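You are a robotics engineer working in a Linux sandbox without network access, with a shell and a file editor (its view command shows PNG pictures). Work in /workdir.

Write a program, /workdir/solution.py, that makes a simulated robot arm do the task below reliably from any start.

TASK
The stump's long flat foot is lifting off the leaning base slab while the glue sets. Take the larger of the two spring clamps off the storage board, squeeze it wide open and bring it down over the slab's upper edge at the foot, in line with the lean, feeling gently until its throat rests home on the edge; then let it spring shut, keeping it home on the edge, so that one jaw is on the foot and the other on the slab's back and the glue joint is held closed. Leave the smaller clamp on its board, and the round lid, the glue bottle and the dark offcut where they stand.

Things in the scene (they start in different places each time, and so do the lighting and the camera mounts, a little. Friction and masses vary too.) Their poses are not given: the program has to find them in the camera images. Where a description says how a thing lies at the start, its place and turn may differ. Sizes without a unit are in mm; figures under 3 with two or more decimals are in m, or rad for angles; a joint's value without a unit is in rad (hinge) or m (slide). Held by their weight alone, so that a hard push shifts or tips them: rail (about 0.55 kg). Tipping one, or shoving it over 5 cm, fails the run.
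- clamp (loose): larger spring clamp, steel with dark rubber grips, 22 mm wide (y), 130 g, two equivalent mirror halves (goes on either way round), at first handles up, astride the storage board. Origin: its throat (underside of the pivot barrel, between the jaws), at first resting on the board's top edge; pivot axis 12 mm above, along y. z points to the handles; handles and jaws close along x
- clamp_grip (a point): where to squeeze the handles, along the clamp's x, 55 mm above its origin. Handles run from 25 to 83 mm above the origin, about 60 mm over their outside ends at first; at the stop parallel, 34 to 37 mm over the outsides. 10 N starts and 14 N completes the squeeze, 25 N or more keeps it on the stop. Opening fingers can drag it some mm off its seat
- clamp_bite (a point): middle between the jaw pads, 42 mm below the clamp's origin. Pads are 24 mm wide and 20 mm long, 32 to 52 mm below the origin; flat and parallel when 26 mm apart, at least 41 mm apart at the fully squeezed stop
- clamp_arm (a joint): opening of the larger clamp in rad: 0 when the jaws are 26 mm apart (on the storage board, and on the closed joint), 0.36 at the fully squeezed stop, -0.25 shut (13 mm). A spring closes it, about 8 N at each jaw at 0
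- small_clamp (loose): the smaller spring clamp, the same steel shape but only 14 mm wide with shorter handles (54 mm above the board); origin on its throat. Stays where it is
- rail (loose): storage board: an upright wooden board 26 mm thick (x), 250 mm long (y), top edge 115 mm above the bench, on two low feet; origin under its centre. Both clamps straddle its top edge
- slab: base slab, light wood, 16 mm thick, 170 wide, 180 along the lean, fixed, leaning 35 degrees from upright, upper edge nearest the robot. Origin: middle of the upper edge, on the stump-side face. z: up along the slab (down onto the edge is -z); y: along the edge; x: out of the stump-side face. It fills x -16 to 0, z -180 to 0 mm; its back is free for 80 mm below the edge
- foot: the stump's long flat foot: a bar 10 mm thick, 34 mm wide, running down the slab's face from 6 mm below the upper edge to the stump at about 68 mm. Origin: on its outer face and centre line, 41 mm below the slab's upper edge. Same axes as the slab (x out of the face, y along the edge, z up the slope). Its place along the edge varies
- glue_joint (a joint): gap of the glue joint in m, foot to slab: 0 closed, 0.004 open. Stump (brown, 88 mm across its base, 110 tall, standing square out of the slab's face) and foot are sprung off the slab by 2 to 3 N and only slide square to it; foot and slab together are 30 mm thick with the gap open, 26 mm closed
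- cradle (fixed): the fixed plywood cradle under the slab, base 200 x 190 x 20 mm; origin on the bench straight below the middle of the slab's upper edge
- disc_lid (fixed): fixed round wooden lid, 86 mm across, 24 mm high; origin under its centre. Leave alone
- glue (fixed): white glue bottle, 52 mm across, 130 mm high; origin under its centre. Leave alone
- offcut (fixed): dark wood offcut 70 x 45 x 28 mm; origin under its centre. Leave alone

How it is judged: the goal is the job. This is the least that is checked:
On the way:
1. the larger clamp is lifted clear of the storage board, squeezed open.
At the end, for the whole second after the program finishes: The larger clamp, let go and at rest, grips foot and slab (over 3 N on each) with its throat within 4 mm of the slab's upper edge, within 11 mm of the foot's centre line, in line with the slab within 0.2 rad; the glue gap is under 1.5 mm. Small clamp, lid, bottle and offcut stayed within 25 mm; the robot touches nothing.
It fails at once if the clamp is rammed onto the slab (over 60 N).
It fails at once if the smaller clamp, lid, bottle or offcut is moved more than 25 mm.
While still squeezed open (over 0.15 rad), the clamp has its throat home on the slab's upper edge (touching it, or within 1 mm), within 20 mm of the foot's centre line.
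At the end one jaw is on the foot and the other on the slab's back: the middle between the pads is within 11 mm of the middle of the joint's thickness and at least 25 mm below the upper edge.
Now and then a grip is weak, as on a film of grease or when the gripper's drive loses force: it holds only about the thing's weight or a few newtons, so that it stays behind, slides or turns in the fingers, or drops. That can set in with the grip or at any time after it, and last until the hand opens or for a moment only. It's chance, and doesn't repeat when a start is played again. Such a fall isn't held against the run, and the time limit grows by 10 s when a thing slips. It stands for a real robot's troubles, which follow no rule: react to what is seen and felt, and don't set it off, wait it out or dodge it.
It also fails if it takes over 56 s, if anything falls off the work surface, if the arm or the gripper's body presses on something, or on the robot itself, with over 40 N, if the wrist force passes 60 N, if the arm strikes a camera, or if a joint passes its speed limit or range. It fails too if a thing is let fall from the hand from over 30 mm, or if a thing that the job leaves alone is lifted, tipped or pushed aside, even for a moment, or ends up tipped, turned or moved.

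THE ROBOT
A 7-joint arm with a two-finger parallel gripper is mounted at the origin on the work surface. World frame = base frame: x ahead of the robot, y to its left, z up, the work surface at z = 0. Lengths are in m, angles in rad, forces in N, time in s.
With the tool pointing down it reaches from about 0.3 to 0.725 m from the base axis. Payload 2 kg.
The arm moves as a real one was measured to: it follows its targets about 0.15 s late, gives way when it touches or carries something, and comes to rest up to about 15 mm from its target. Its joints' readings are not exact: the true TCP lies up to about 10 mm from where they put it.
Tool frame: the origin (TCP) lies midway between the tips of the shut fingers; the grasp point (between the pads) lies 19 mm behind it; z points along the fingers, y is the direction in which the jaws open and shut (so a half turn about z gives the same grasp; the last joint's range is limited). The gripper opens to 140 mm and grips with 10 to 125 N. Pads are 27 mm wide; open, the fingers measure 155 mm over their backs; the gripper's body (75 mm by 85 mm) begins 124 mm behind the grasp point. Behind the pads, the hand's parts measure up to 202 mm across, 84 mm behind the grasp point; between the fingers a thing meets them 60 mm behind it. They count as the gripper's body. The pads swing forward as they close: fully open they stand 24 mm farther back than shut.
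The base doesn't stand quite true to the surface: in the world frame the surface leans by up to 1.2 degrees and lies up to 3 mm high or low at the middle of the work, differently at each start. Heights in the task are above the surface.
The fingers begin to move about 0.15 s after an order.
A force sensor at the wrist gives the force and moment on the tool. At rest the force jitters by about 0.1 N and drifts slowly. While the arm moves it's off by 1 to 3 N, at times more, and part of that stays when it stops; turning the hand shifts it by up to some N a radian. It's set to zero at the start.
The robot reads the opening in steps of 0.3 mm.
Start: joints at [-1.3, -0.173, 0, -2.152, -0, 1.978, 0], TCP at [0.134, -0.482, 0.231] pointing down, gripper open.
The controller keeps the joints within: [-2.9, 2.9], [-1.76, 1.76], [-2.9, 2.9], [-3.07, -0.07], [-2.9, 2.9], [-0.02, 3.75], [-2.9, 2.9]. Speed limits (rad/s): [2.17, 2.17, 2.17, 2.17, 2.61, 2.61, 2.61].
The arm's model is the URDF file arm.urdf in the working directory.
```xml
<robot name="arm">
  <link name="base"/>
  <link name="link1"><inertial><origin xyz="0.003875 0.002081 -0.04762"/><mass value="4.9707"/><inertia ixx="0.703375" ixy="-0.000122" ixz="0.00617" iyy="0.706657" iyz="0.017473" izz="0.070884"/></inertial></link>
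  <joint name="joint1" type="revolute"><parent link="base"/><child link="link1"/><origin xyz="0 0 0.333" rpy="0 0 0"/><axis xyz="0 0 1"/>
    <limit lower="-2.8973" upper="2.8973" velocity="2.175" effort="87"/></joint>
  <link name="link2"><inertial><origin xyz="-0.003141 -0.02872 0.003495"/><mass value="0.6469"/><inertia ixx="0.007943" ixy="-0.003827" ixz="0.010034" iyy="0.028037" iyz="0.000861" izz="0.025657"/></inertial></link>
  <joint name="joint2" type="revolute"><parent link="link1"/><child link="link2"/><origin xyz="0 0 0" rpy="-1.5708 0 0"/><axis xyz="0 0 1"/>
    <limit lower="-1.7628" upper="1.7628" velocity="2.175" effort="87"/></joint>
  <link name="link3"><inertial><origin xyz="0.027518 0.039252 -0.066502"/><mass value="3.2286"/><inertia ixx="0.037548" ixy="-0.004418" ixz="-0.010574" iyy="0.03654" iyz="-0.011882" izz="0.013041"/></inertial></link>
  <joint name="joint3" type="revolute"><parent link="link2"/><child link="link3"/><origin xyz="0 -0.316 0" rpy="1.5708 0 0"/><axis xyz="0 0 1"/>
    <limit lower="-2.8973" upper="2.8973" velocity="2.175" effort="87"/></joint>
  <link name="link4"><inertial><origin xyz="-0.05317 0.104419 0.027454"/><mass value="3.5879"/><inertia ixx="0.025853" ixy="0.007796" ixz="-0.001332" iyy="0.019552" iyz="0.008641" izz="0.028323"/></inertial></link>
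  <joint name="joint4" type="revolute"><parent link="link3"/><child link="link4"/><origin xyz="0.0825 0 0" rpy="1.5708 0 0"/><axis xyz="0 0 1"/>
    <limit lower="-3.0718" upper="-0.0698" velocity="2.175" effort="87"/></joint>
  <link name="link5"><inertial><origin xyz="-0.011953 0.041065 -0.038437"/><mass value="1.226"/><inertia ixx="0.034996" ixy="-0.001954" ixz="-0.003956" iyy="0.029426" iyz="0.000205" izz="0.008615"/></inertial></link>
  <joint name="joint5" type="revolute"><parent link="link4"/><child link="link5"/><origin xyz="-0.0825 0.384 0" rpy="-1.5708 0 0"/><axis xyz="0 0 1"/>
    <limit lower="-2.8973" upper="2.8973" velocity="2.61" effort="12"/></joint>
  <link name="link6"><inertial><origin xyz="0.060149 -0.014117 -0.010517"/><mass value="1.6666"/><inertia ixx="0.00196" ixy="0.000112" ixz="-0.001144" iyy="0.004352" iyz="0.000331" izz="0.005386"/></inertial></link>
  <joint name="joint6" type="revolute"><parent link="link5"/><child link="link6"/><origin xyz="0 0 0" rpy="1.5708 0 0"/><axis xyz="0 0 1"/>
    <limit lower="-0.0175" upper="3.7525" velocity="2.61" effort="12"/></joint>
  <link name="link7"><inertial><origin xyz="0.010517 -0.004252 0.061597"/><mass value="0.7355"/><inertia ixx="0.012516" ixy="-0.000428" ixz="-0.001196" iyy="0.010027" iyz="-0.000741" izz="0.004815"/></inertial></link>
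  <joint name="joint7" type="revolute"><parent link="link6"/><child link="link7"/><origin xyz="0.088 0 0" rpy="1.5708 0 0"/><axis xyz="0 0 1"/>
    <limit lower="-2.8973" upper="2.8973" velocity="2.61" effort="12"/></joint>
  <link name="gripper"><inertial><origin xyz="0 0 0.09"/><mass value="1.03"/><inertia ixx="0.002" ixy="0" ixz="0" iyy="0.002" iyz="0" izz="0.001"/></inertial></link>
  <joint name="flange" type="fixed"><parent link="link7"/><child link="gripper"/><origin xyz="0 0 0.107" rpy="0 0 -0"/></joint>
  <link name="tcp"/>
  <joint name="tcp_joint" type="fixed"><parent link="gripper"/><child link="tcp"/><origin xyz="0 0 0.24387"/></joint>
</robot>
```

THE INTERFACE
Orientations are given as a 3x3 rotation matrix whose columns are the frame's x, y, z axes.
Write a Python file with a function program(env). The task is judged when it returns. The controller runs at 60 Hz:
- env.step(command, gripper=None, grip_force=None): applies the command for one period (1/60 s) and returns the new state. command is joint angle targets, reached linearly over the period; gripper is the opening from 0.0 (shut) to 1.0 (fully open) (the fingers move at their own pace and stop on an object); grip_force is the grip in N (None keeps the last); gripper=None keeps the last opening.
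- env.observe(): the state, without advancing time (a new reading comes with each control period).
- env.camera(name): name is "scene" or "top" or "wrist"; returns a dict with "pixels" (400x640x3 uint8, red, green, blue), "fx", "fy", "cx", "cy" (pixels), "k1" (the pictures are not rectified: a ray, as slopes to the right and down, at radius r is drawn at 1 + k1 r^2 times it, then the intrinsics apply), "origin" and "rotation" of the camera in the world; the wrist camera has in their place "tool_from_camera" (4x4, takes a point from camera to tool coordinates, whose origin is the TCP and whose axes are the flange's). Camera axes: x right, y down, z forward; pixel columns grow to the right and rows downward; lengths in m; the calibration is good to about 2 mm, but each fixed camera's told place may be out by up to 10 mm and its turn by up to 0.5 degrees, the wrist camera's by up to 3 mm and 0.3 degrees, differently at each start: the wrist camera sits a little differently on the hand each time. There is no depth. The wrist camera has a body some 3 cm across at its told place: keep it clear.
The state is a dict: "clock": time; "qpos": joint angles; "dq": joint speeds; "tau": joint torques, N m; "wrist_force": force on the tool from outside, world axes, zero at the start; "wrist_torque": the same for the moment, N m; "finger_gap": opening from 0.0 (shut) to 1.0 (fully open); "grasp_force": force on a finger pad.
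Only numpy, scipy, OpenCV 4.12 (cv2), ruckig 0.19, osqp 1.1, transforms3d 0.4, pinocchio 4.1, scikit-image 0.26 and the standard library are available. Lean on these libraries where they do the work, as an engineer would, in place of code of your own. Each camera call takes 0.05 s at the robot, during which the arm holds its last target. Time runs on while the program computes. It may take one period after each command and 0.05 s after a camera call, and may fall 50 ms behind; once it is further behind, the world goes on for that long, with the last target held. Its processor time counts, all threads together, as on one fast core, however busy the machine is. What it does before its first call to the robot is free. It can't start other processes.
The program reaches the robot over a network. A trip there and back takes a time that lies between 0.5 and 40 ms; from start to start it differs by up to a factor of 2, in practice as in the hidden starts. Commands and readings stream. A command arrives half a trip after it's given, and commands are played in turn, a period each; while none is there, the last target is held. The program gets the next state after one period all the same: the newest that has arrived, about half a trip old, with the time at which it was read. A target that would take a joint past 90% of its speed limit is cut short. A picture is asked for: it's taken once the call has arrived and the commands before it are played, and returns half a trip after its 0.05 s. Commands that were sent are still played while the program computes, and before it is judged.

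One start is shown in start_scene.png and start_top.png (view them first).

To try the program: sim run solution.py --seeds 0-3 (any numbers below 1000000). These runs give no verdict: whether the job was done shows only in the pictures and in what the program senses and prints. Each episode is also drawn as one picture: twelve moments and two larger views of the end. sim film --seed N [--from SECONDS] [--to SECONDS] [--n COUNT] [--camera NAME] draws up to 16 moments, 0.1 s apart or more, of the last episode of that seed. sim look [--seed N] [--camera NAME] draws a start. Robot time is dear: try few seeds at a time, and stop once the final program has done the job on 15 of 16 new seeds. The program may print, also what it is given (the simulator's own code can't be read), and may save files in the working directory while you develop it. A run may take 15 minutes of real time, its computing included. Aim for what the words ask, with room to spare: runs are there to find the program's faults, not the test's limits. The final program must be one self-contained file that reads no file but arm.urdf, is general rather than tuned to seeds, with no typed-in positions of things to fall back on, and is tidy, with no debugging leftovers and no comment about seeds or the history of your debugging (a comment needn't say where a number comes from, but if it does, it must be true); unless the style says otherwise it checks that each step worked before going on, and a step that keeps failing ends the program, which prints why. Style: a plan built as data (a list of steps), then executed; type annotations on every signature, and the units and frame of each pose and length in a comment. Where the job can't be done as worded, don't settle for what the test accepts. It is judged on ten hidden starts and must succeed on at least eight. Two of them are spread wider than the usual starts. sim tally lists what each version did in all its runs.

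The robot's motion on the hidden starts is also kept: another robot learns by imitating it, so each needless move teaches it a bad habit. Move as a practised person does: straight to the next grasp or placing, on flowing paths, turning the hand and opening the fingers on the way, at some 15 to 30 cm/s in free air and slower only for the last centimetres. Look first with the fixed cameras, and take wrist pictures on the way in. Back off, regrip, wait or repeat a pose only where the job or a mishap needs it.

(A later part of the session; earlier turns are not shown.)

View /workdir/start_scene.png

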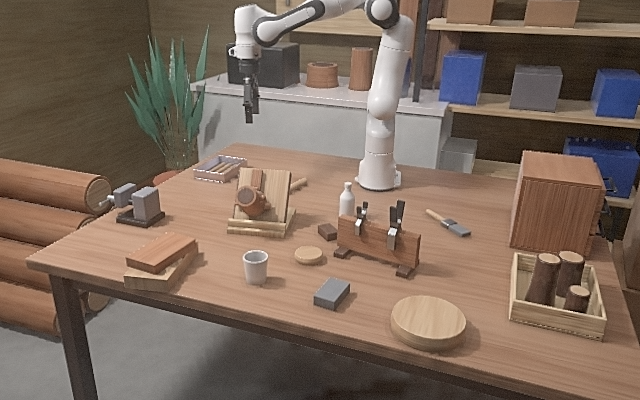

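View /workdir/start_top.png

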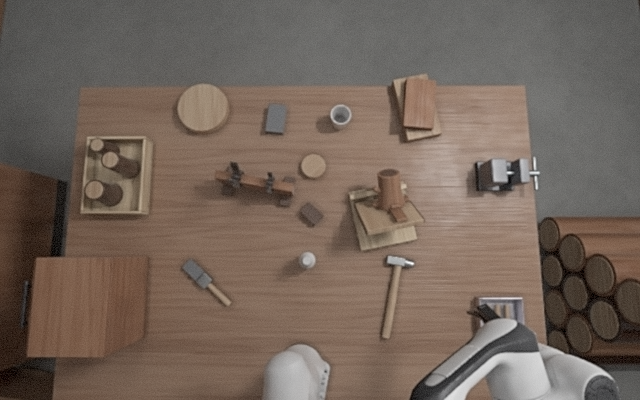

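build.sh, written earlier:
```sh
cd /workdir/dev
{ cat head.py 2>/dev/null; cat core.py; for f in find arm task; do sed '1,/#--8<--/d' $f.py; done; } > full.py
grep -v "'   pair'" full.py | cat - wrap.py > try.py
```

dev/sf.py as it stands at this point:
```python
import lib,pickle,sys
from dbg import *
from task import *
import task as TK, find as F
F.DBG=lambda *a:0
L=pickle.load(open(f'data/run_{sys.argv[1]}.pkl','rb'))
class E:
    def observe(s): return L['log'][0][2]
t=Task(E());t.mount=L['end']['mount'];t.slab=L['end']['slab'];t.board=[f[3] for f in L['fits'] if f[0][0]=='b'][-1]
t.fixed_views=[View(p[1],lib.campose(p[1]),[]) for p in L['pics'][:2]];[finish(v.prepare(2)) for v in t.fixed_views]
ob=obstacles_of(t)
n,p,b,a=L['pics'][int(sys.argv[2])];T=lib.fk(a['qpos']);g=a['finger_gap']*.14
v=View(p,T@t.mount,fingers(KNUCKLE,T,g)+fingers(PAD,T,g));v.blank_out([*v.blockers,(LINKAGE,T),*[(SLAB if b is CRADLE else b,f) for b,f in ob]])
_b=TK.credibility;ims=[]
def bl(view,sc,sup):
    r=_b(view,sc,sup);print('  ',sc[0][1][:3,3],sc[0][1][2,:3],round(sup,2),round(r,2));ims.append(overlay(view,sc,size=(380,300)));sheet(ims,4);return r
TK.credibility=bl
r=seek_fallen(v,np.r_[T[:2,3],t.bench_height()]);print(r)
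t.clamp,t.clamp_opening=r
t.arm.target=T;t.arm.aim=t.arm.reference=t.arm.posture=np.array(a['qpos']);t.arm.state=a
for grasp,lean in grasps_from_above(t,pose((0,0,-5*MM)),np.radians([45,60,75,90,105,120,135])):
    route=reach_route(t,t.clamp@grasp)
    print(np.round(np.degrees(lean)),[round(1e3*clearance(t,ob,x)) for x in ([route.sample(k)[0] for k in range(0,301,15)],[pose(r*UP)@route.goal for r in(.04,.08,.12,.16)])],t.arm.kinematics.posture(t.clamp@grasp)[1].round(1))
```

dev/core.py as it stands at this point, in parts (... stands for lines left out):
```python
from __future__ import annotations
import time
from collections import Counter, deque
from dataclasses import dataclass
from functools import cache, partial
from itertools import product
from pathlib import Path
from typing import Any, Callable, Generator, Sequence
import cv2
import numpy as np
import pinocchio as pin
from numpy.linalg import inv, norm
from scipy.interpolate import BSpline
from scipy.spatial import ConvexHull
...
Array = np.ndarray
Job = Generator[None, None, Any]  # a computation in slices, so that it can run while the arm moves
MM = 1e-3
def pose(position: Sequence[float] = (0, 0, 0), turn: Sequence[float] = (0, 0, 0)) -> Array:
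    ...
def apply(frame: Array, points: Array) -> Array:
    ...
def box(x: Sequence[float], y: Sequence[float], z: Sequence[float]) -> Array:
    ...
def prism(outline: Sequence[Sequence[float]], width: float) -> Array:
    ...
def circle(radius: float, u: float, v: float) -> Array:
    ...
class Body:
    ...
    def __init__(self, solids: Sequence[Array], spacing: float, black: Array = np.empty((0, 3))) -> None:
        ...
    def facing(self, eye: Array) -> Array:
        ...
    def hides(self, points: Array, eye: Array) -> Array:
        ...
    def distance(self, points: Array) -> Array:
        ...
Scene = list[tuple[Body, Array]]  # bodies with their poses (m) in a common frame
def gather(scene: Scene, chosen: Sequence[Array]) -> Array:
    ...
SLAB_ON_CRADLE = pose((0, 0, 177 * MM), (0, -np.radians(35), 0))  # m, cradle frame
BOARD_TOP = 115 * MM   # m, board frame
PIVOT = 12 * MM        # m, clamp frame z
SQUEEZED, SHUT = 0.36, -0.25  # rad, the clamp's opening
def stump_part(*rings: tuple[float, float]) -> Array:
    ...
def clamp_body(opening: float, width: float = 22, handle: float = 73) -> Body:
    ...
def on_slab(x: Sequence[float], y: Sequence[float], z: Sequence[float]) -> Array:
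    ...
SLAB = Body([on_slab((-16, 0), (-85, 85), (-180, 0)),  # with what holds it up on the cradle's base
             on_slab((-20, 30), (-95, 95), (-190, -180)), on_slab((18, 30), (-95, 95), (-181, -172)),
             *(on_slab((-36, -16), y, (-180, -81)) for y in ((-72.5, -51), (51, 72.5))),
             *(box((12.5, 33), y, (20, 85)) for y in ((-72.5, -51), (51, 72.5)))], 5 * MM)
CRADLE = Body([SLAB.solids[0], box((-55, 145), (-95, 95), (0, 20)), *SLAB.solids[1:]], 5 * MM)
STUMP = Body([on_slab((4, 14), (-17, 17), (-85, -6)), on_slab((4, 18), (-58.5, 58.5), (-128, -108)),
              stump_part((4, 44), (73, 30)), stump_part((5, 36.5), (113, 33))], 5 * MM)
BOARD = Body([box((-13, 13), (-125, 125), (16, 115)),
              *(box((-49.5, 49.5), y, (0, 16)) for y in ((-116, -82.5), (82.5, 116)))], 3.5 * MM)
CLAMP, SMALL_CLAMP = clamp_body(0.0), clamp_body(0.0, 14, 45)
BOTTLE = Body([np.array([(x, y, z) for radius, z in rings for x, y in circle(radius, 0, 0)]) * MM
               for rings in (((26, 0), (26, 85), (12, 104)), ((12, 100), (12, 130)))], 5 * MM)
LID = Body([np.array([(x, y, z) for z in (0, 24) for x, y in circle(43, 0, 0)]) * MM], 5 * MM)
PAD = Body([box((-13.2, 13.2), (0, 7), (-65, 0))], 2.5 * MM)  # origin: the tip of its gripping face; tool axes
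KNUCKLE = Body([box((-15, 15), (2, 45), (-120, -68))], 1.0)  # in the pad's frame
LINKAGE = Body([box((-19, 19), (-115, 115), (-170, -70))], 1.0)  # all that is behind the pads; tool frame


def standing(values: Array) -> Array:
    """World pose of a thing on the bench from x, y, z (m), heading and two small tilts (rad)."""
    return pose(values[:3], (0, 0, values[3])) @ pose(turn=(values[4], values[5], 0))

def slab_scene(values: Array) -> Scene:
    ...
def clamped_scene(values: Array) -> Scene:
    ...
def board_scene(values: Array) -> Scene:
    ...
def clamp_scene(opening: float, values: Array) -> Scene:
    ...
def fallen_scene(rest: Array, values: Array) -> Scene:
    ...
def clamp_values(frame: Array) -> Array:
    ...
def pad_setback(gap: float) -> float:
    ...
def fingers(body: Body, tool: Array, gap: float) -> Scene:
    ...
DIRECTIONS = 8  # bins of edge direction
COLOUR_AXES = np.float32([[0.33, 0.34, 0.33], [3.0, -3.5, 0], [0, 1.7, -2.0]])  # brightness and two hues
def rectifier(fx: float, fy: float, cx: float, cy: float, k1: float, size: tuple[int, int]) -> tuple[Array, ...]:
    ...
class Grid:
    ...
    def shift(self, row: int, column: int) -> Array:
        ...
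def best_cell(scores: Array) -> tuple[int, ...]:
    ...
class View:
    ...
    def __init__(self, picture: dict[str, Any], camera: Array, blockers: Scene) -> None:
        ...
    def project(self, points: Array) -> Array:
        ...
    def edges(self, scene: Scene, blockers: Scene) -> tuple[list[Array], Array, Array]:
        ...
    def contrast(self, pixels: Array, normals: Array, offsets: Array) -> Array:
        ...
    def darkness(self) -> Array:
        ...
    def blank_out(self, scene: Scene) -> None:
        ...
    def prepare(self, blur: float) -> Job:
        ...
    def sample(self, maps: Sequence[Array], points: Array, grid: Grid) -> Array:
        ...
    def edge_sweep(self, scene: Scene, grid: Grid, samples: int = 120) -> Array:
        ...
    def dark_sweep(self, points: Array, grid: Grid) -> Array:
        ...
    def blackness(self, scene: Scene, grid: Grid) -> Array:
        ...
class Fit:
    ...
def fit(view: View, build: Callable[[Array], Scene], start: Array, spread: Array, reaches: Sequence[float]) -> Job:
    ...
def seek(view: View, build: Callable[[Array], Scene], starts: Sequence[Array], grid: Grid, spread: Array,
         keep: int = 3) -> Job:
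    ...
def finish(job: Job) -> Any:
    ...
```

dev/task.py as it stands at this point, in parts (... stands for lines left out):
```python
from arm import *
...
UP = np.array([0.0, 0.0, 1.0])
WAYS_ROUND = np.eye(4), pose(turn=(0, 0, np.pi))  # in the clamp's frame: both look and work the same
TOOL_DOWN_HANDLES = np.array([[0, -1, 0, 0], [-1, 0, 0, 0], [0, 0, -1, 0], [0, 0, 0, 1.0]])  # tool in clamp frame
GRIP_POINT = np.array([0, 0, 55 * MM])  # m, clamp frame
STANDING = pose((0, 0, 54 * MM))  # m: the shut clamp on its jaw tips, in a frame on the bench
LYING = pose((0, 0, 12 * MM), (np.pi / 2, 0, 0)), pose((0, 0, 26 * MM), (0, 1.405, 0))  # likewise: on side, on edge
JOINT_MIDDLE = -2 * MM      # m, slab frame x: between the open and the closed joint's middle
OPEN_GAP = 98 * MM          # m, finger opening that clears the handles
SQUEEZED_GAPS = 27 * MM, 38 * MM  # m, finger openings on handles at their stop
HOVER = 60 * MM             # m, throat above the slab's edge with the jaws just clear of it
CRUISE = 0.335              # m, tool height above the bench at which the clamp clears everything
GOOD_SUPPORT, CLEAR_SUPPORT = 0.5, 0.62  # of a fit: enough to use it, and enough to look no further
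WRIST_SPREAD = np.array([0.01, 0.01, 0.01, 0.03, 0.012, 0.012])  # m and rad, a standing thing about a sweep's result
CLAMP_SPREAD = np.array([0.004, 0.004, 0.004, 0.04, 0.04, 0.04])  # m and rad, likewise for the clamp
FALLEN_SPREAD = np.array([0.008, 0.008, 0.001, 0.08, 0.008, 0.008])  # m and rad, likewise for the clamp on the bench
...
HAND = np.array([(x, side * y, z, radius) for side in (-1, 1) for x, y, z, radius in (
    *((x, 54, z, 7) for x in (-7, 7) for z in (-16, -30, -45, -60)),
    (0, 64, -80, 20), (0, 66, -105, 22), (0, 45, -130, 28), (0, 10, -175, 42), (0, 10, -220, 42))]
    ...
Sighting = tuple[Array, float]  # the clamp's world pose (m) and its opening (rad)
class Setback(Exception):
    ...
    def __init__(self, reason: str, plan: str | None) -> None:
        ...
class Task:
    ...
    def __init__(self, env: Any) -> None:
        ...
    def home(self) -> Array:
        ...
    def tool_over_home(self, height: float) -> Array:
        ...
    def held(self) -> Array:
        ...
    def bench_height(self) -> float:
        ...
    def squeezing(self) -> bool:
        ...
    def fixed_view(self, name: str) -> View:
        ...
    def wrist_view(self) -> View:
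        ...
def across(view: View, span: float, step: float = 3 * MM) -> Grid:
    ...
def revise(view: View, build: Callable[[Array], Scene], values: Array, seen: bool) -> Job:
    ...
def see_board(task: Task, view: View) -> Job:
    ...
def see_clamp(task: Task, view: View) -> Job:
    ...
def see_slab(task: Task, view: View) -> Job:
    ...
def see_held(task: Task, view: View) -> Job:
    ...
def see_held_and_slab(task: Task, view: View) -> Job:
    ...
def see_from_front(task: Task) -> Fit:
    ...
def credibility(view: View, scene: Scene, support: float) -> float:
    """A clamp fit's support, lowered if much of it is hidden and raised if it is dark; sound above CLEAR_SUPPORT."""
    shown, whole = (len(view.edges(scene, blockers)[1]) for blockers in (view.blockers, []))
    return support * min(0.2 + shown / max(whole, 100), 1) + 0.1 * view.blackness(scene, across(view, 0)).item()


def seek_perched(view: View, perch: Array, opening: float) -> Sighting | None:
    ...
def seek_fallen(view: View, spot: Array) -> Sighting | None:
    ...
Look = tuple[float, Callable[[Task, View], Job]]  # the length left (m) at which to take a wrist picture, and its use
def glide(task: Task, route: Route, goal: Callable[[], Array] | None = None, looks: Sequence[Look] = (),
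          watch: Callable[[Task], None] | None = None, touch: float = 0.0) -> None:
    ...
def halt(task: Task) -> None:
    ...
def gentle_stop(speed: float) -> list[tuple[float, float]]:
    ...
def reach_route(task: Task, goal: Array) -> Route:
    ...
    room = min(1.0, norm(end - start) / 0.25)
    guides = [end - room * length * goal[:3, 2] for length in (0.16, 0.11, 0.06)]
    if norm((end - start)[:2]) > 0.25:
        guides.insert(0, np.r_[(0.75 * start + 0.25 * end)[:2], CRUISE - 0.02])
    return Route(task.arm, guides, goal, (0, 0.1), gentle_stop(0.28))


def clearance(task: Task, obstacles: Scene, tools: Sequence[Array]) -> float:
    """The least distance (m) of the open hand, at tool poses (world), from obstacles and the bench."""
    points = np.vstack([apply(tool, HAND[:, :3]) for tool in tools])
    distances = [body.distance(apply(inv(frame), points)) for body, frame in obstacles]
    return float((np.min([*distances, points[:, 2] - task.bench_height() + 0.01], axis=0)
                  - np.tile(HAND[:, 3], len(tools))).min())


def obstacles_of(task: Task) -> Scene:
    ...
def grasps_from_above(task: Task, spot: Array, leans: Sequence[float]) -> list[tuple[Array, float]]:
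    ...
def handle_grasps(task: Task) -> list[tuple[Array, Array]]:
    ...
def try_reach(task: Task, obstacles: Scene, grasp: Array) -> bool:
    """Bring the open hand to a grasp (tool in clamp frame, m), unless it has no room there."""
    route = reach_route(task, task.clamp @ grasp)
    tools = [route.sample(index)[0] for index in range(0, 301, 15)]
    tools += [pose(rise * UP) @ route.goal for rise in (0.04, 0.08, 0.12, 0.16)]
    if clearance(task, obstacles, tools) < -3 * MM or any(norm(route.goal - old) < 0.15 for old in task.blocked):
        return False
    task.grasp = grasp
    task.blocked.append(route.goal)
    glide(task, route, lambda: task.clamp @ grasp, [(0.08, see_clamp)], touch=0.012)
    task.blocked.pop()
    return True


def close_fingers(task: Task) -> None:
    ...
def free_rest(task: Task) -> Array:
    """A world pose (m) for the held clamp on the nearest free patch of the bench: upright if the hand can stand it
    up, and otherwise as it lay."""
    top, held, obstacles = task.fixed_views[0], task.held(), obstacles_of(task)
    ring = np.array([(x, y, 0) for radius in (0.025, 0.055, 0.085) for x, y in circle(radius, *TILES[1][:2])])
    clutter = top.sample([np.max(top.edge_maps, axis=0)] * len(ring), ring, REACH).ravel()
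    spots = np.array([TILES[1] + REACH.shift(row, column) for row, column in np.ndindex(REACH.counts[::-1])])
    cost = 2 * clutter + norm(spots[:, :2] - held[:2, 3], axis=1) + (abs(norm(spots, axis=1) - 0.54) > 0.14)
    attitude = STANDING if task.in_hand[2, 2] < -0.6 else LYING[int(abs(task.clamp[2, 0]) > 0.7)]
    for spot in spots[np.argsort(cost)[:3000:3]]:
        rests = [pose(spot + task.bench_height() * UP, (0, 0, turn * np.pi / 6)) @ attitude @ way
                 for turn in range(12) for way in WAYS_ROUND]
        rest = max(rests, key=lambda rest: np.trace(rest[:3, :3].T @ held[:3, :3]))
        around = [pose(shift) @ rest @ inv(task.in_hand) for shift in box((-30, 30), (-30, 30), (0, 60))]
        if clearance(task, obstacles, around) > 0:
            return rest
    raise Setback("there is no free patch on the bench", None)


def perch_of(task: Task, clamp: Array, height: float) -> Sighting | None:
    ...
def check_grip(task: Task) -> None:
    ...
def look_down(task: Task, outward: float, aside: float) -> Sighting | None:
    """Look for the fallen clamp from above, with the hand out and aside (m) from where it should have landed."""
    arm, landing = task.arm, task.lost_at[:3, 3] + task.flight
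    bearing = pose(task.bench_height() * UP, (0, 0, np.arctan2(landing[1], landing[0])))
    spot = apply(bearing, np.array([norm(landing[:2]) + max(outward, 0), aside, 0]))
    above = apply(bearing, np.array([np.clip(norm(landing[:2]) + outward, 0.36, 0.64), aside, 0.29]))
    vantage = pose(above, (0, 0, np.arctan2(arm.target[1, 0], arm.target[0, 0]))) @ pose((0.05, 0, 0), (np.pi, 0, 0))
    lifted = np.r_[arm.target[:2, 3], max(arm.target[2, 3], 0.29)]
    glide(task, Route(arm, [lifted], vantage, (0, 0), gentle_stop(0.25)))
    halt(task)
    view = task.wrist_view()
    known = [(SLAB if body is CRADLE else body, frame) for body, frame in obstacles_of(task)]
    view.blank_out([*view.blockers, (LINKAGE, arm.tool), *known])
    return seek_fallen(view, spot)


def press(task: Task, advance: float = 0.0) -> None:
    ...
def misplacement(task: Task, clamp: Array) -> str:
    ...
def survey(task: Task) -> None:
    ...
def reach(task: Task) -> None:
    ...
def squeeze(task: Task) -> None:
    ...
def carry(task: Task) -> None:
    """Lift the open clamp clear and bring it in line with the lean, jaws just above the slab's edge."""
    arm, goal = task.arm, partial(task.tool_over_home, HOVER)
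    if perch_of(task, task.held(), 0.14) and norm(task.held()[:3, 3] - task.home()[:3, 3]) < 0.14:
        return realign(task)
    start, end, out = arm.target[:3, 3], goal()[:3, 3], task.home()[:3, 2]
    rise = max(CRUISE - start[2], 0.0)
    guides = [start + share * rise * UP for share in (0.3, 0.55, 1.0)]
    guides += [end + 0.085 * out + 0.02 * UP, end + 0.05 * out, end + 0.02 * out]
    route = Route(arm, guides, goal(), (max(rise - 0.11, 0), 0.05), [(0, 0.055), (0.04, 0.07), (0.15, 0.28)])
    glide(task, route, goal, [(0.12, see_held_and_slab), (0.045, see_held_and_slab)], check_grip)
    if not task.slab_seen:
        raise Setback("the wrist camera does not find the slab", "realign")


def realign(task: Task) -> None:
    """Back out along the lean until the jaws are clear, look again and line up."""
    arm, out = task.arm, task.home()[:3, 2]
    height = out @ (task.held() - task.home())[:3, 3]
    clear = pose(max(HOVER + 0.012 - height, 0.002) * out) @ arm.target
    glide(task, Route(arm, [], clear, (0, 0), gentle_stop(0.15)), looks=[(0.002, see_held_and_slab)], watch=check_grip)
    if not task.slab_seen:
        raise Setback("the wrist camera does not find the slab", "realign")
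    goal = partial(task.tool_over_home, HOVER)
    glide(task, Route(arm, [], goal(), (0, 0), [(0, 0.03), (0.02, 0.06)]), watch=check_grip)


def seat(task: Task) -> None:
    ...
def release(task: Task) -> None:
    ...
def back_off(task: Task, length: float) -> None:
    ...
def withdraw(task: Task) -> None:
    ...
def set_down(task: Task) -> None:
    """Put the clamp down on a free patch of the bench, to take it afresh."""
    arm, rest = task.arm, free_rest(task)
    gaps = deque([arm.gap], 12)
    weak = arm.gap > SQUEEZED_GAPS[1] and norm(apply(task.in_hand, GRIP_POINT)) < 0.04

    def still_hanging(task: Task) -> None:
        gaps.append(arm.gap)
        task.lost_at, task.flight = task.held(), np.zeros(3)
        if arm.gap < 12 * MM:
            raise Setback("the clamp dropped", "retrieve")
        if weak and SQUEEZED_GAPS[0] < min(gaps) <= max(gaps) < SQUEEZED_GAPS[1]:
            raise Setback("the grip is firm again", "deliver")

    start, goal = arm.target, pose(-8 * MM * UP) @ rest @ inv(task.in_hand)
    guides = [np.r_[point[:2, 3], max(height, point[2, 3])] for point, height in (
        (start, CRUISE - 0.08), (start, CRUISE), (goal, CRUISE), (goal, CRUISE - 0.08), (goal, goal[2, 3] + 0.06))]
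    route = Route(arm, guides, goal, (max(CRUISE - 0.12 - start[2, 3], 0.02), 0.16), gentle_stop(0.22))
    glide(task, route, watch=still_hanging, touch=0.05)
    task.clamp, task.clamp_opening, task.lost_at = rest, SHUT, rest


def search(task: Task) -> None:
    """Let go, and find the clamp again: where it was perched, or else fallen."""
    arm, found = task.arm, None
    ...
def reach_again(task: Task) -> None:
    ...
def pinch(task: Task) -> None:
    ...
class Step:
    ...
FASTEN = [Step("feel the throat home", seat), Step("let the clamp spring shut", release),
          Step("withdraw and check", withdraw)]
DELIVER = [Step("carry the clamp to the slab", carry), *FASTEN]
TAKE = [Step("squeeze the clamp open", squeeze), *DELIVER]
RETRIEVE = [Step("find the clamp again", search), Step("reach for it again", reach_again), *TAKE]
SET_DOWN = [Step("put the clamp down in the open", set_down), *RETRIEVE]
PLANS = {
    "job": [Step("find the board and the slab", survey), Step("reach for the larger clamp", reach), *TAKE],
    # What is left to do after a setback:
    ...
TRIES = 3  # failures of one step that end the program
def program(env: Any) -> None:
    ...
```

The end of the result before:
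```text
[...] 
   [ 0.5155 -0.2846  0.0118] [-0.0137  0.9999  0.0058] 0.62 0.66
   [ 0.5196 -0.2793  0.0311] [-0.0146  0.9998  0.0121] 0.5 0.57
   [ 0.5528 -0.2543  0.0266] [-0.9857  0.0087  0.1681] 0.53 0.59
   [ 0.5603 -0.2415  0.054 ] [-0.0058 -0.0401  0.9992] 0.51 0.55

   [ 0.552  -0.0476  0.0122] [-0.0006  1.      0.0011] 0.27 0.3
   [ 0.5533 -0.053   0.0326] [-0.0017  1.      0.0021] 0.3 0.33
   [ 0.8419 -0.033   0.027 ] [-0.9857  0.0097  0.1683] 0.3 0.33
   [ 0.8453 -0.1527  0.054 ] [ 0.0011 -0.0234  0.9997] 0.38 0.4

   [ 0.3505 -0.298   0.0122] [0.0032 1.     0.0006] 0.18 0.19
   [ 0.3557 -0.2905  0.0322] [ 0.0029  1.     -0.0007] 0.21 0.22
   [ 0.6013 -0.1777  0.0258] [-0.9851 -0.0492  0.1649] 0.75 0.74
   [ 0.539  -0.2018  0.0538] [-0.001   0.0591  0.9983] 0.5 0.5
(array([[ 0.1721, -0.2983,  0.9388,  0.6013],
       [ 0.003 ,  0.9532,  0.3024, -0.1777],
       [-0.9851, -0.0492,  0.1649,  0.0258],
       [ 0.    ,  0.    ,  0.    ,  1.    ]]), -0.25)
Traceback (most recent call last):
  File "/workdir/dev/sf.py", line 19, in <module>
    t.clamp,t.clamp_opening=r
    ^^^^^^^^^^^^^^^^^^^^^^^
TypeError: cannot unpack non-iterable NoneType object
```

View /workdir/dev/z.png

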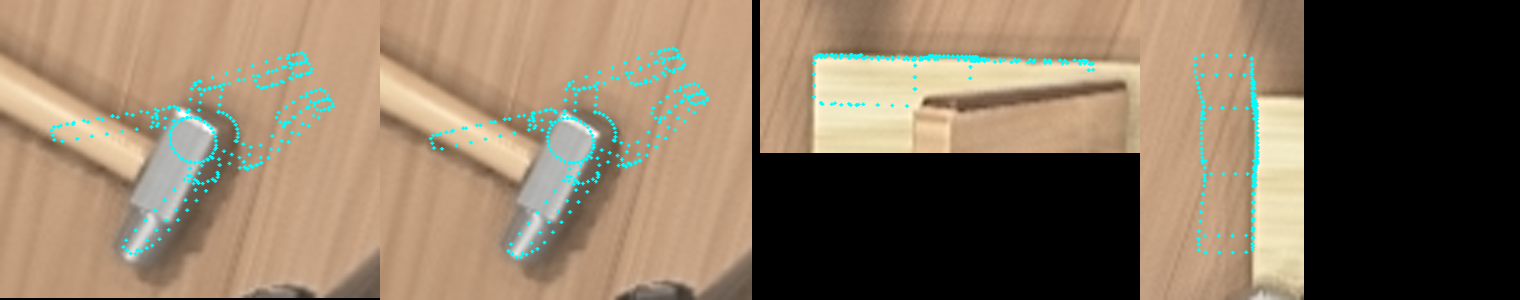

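```bash
cd /workdir/dev; export OMP_NUM_THREADS=1 OPENBLAS_NUM_THREADS=1; python - <<'E'
s=open('sf.py').read()
i=s.index("_b=TK.cred")
open('sg.py','w').write(s[:i]+'''
finish(v.prepare(2.5))
up=lambda m:cv2.cvtColor(np.uint8(np.clip(cv2.resize(m,(640,400))*255,0,255)),cv2.COLOR_GRAY2BGR)
sheet([(v.pixels*(.5+.5*cv2.resize(v.free,(640,400))[...,None]))[...,::-1].astype(np.uint8),up(v.dark),up(np.max(v.edge_maps,0))],3)
G=Grid(LEVEL*5*MM,(91,91));spot=np.r_[T[:2,3],0]
for turn in range(32):
    sc=fallen_scene(pose(20*MM*UP)@LYING[0],np.r_[spot,turn*np.pi/16,0,0]);e=v.edge_sweep(sc,G);b=v.blackness(sc,G);c=best_cell(e+.3*b)
    print(turn,spot+G.shift(*c),round(e[c],3),round(b[c],2))
''')
E
python sg.py 24 5
```

View /workdir/dev/z.png

```text
0 [ 0.3768 -0.2856  0.    ] 0.081 0.29
1 [ 0.3668 -0.2856  0.    ] 0.113 0.27
2 [ 0.5818 -0.2556  0.    ] 0.106 0.19
3 [ 0.5918 -0.2656  0.    ] 0.119 0.14
4 [ 0.7968 -0.0156  0.    ] 0.099 0.25
5 [ 0.7918 -0.0206  0.    ] 0.066 0.37
6 [ 0.7968 -0.0306  0.    ] 0.13 0.39
7 [ 0.7968 -0.0406  0.    ] 0.109 0.39
8 [0.7868 0.0044 0.    ] 0.056 0.39
9 [ 0.7868 -0.0056  0.    ] 0.116 0.53
10 [ 0.7918 -0.0206  0.    ] 0.12 0.5
11 [ 0.7968 -0.0256  0.    ] 0.109 0.41
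12 [ 0.7968 -0.0356  0.    ] 0.142 0.39
13 [ 0.8018 -0.0406  0.    ] 0.07 0.45
14 [ 0.3568 -0.3156  0.    ] 0.193 0.04
15 [ 0.5518 -0.0506  0.    ] 0.122 0.26
16 [ 0.5668 -0.0556  0.    ] 0.124 0.31
17 [ 0.7918 -0.0506  0.    ] 0.112 0.25
18 [ 0.3518 -0.3706  0.    ] 0.108 0.27
19 [ 0.5968 -0.0506  0.    ] 0.084 0.22
20 [ 0.6118 -0.0506  0.    ] 0.092 0.25
21 [ 0.6168 -0.0406  0.    ] 0.101 0.19
22 [ 0.8018 -0.0006  0.    ] 0.131 0.0
23 [ 0.7968 -0.0056  0.    ] 0.128 0.0
24 [ 0.8018 -0.0406  0.    ] 0.123 0.0
25 [ 0.3668 -0.3456  0.    ] 0.079 0.2
26 [ 0.3668 -0.3256  0.    ] 0.108 0.21
27 [ 0.3718 -0.3106  0.    ] 0.082 0.27
28 [ 0.3618 -0.2956  0.    ] 0.138 0.3
29 [ 0.3568 -0.2806  0.    ] 0.1 0.3
30 [ 0.3518 -0.2806  0.    ] 0.117 0.12
31 [0.6118 0.0144 0.    ] 0.108 0.2
```

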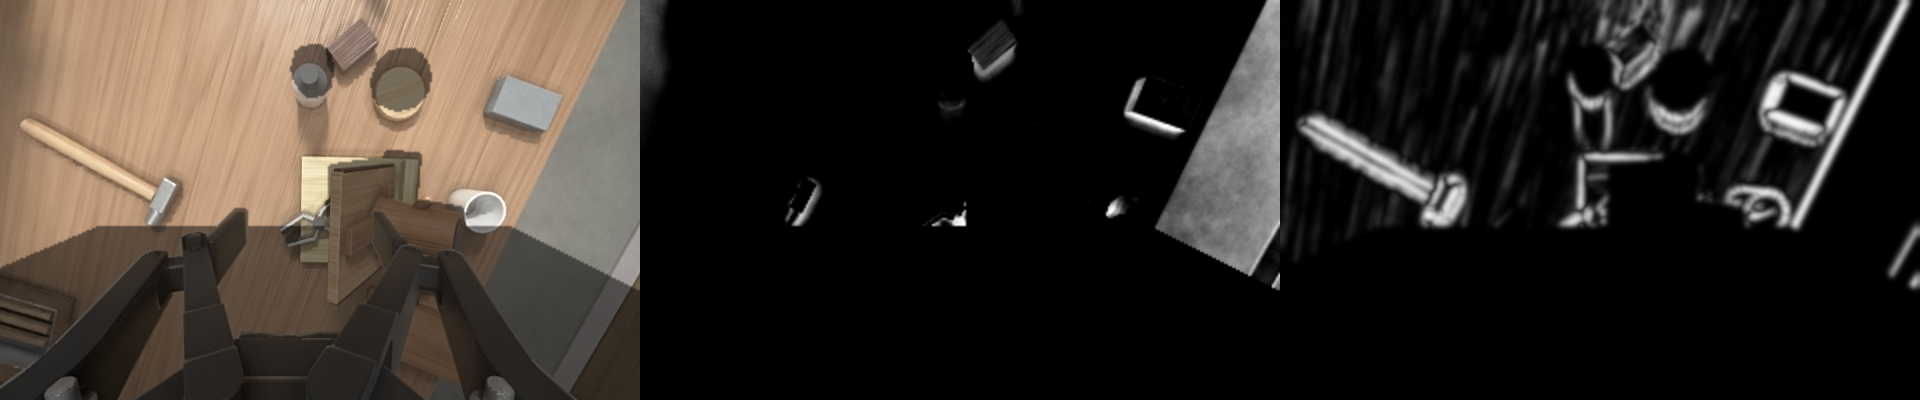

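```bash
cd /workdir/dev; export OMP_NUM_THREADS=1 OPENBLAS_NUM_THREADS=1; python - <<'E'
def rep(a,b):
    global s
    assert s.count(a)>=1,a
    s=s.replace(a,b)
s=open('core.py').read()
rep("LINKAGE = Body([box((-19, 19), (-115, 115), (-170, -70))], 1.0)  # all that is behind the pads; tool frame",
"LINKAGE = Body([box((-17, 17), (-10, 60), (-150, -85)), box((-30, 30), (-60, 60), (-150, -135))], 1.0)  # likewise")
open('core.py','w').write(s)
s=open('task.py').read()
rep("(LINKAGE, arm.tool), *known","*fingers(LINKAGE, arm.tool, arm.gap), *known")
rep('''    return support * min(0.2 + shown / max(whole, 100), 1) + 0.1 * view.blackness(scene, across(view, 0)).item()''',
'''    black = view.blackness(scene, across(view, 0)).item()
    return support * min(0.3 + shown / max(whole, 100), 1) + np.interp(black, (0, 0.15, 1), (-0.3, 0, 0.1))''')
open('task.py','w').write(s)
s=open('sf.py').read()
rep("(LINKAGE,T)","*fingers(LINKAGE,T,g)")
open('sf.py','w').write(s)
E
python sf.py 13 5 | head -4; echo; python sf.py 23 5|head -4; echo;python sf.py 24 6 2>&1|head -4; echo; python sf.py 24 5
```

View /workdir/dev/z.png

```text
   [0.541  0.0395 0.0152] [0.013  0.9999 0.0015] 0.66 0.71
   [0.5418 0.0413 0.0356] [0.0054 1.     0.001 ] 0.58 0.65
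   [ 0.4888 -0.001   0.0297] [-0.9857 -0.0185  0.1675] 0.4 0.46
   [0.5357 0.099  0.0581] [-0.0023  0.0084  1.    ] 0.6 0.62

   [ 0.5155 -0.2846  0.0118] [-0.0137  0.9999  0.0058] 0.62 0.66
   [ 0.5186 -0.2787  0.0313] [-0.0076  1.      0.0062] 0.55 0.6
   [ 0.5528 -0.2543  0.0266] [-0.9857  0.0087  0.1681] 0.53 0.58
   [ 0.5603 -0.2415  0.054 ] [-0.0058 -0.0401  0.9992] 0.51 0.53

   [ 0.552  -0.0476  0.0122] [-0.0006  1.      0.0011] 0.27 0.29
   [ 0.5533 -0.053   0.0326] [-0.0017  1.      0.0021] 0.3 0.31
   [ 0.8419 -0.033   0.027 ] [-0.9857  0.0097  0.1683] 0.3 0.32
   [ 0.8453 -0.1527  0.054 ] [ 0.0011 -0.0234  0.9997] 0.38 0.38

   [ 0.5989 -0.295   0.0128] [-0.0055  1.     -0.0015] 0.61 0.56
   [ 0.5971 -0.2886  0.032 ] [-0.008   1.      0.0012] 0.69 0.69
   [ 0.5513 -0.2504  0.0259] [-0.9857 -0.0306  0.1657] 0.58 0.6
   [ 0.5789 -0.2859  0.054 ] [ 0.0108 -0.0004  0.9999] 0.44 0.49
(array([[-0.6655, -0.0062,  0.7464,  0.5971],
       [ 0.7463,  0.0051,  0.6655, -0.2886],
       [-0.008 ,  1.    ,  0.0012,  0.032 ],
       [ 0.    ,  0.    ,  0.    ,  1.    ]]), -0.25)
45.0 [-33, -20] 4.1
45.0 [-33, -20] 4.1
60.0 [-35, -25] 1.8
60.0 [-35, -25] 1.8
75.0 [-35, -20] 0.8
75.0 [-35, -20] 0.8
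90.0 [-20, -16] 0.4
90.0 [-20, -16] 0.4
105.0 [4, -4] 0.5
105.0 [4, -4] 0.5
120.0 [13, -2] 0.9
120.0 [13, -2] 0.9
135.0 [12, 2] 1.5
135.0 [12, 2] 1.5
```

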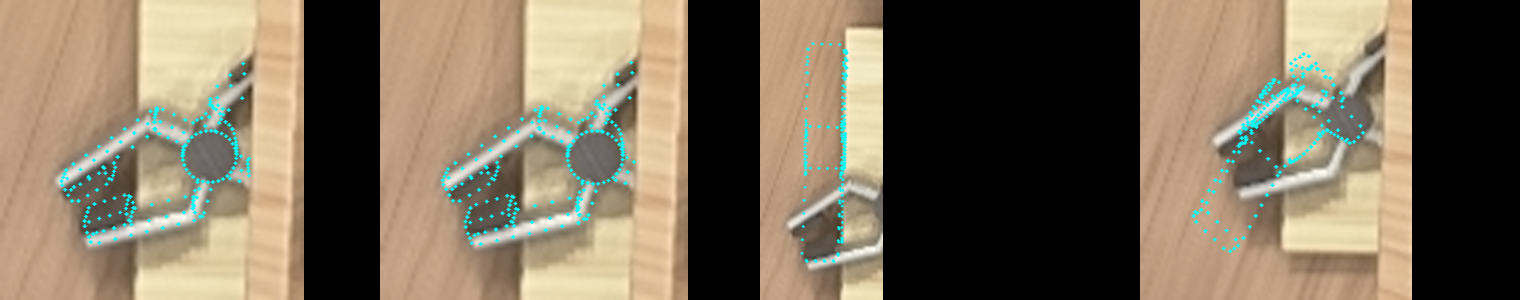

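```bash
cd /workdir/dev; export OMP_NUM_THREADS=1 OPENBLAS_NUM_THREADS=1; python - <<'E'
def rep(a,b):
    global s
    assert s.count(a)>=1,a
    s=s.replace(a,b)
s=open('task.py').read()
rep("def clearance(",'''def lift_route(task: Task, descent: Sequence[Array], goal: Array, straight: float,
               pace: Sequence[tuple[float, float]]) -> Route:
    """The way back out along the fingers, up to cruising height and down past guide points (m, world) to a goal pose,
    with the last length straight (m) without turning."""
    start, along = task.arm.target[:3, 3], task.arm.target[:3, 2]
    rise = max(CRUISE - start[2], 0.0)
    guides = [start + height * UP + min(height, 0.12) * (along / min(along[2], -0.6) - UP) * (1, 1, 0)
              for height in rise * np.array([0.3, 0.55, 1.0])]
    return Route(task.arm, [*guides, *descent], goal, (max(rise - 0.11, 0), straight), pace)


def clearance(''')
rep('''    tools += [pose(rise * UP) @ route.goal for rise in (0.04, 0.08, 0.12, 0.16)]
''','')
rep('''    start, end, out = arm.target[:3, 3], goal()[:3, 3], task.home()[:3, 2]
    rise = max(CRUISE - start[2], 0.0)
    guides = [start + share * rise * UP for share in (0.3, 0.55, 1.0)]
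    guides += [end + 0.085 * out + 0.02 * UP, end + 0.05 * out, end + 0.02 * out]
    route = Route(arm, guides, goal(), (max(rise - 0.11, 0), 0.05), [(0, 0.055), (0.04, 0.07), (0.15, 0.28)])
''','''    end, out = goal()[:3, 3], task.home()[:3, 2]
    descent = [end + 0.085 * out + 0.02 * UP, end + 0.05 * out, end + 0.02 * out]
    route = lift_route(task, descent, goal(), 0.05, [(0, 0.055), (0.04, 0.07), (0.15, 0.28)])
''')
rep("    arm, goal = task.arm, partial(task.tool_over_home, HOVER)\n    if perch_of","    goal = partial(task.tool_over_home, HOVER)\n    if perch_of")
rep('''    start, goal = arm.target, pose(-8 * MM * UP) @ rest @ inv(task.in_hand)
    guides = [np.r_[point[:2, 3], max(height, point[2, 3])] for point, height in (
        (start, CRUISE - 0.08), (start, CRUISE), (goal, CRUISE), (goal, CRUISE - 0.08), (goal, goal[2, 3] + 0.06))]
    route = Route(arm, guides, goal, (max(CRUISE - 0.12 - start[2, 3], 0.02), 0.16), gentle_stop(0.22))
    glide(task, route, watch=still_hanging, touch=0.05)
''','''    goal = pose(-8 * MM * UP) @ rest @ inv(task.in_hand)
    descent = [np.r_[goal[:2, 3], height] for height in (CRUISE, CRUISE - 0.08, goal[2, 3] + 0.06)]
    glide(task, lift_route(task, descent, goal, 0.16, gentle_stop(0.25)), watch=still_hanging, touch=0.05)
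''')
rep("        if clearance(task, obstacles, around) > 0:","        if clearance(task, obstacles, around) > 0 and task.arm.kinematics.posture(around[0])[1] < 6:")
open('task.py','w').write(s)
E
sh build.sh; cd ..; sim run dev/try.py --seeds 9
```

```text
seed 9: ran (33.23 s, 1.89 s of it while the program computed)
  peaks (forces smoothed over 0.04 s; joint_speed as a share of its limit): {'wrist_N': 9.32, 'joint_speed': 0.84}
  printed:
       3.83 board_scene 0.68 [0.4872 0.2462 0.001 ] d [  7.  -12.4   1.  -22.6 -21.9   8.   -1.1  -1.7]
       4.42 board_scene 0.69 [0.4853 0.2495 0.0002] d [-2.   3.3 -0.8  2.7 -3.7 -2.8 -0.  -0.6]
       5.72 squeeze [ 0.3  0.   0.   1.7 -1.5  0.7] F [ 0.  -0.5 -0.7] gap 31.6
       FAULT 7.6333
    8.2 s, carry the clamp to the slab: the clamp slipped
       10.38 fallen 0.66 [ 0.6021 -0.3053  0.0011] d [2194.6    3.6    4.2]
       10.38 fallen 0.68 [ 0.5985 -0.2996  0.0002] d [2205.4   -0.8    5.5]
       10.38 fallen 0.52 [ 0.3421 -0.385   0.    ] d [1481.1    2.3   -3.1]
       10.38 fallen 0.53 [ 0.5656 -0.3361  0.0003] d [2091.3   -0.5    8.1]
    10.4 s, reach for it again: the hand cannot get at the handles as the clamp lies
       14.32 clamp-0.25 0.69 [ 0.5966 -0.2912  0.0346] d [   6.3   -9.5  -50.  1870.4   22.3    7.7]
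       19.79 clamp-0.25 0.64 [ 0.511  -0.4358  0.0175] d [ -5.2 -53.2 -26.2  27.9 -73.7 -29.7]
       20.19 clamp-0.25 0.59 [ 0.5097 -0.4364  0.0182] d [ -5.2 -52.4 -27.5  18.1 -72.  -17.9]
       24.71 squeeze [-0.5  0.  -0.  -1.4 -1.6 -2.1] F [-0.1  0.  -0.3] gap 30.8
       28.34 clamp0.36 0.59 [ 0.6243 -0.3541  0.3895] d [  0.1   1.5  -0.6  11.9 -12.2  36.5]
       28.38 slab_scene 0.00 [ 0.6361 -0.2622 -0.0078] d [ 13.4 -12.6  -7.8  40.    0.    0.    0. ]
       29.17 clamp0.36 0.53 [ 0.5622 -0.2714  0.2688] d [  0.6   1.8  -0.6  23.3 -20.4  39.1]
       29.20 slab_scene 0.21 [ 0.5761 -0.2629  0.0207] d [-46.6 -13.3  20.7 -84.3  12.2  -4.4  -0.6]
    29.7 s, carry the clamp to the slab: the wrist camera does not find the slab
       30.44 clamp0.36 0.55 [ 0.587  -0.2626  0.2274] d [  0.2   1.9  -0.7  24.8 -10.4  32.7]
       30.52 slab_scene 0.31 [ 0.6669 -0.2572  0.0191] d [ 44.2  -7.7  19.1 -33.4  12.3  -3.6   0.4]
    30.5 s, line the clamp up again: the wrist camera does not find the slab
       30.97 clamp0.36 0.55 [ 0.5827 -0.2647  0.2347] d [  0.3   1.4  -0.9  34.8 -13.7  37.2]
       31.03 slab_scene 0.29 [ 0.6556 -0.2552  0.0309] d [32.9 -5.6 30.9 28.5  9.3 -3.5  0. ]
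    31.1 s, line the clamp up again: the wrist camera does not find the slab
       31.52 clamp0.36 0.56 [ 0.5816 -0.2657  0.2364] d [  0.3   1.3  -0.9  35.4 -13.1  38.1]
       31.58 slab_scene 0.30 [ 0.6638 -0.2632  0.026 ] d [ 41.1 -13.6  26.  -41.1  20.2   5.8  -0.4]
    31.6 s, line the clamp up again: the wrist camera does not find the slab
    Giving up at 'line the clamp up again', try 3: the wrist camera does not find the slab.
    saved 25
seed 9 drawn, picture: /workdir/pics/film_44_9.png
1 run
```

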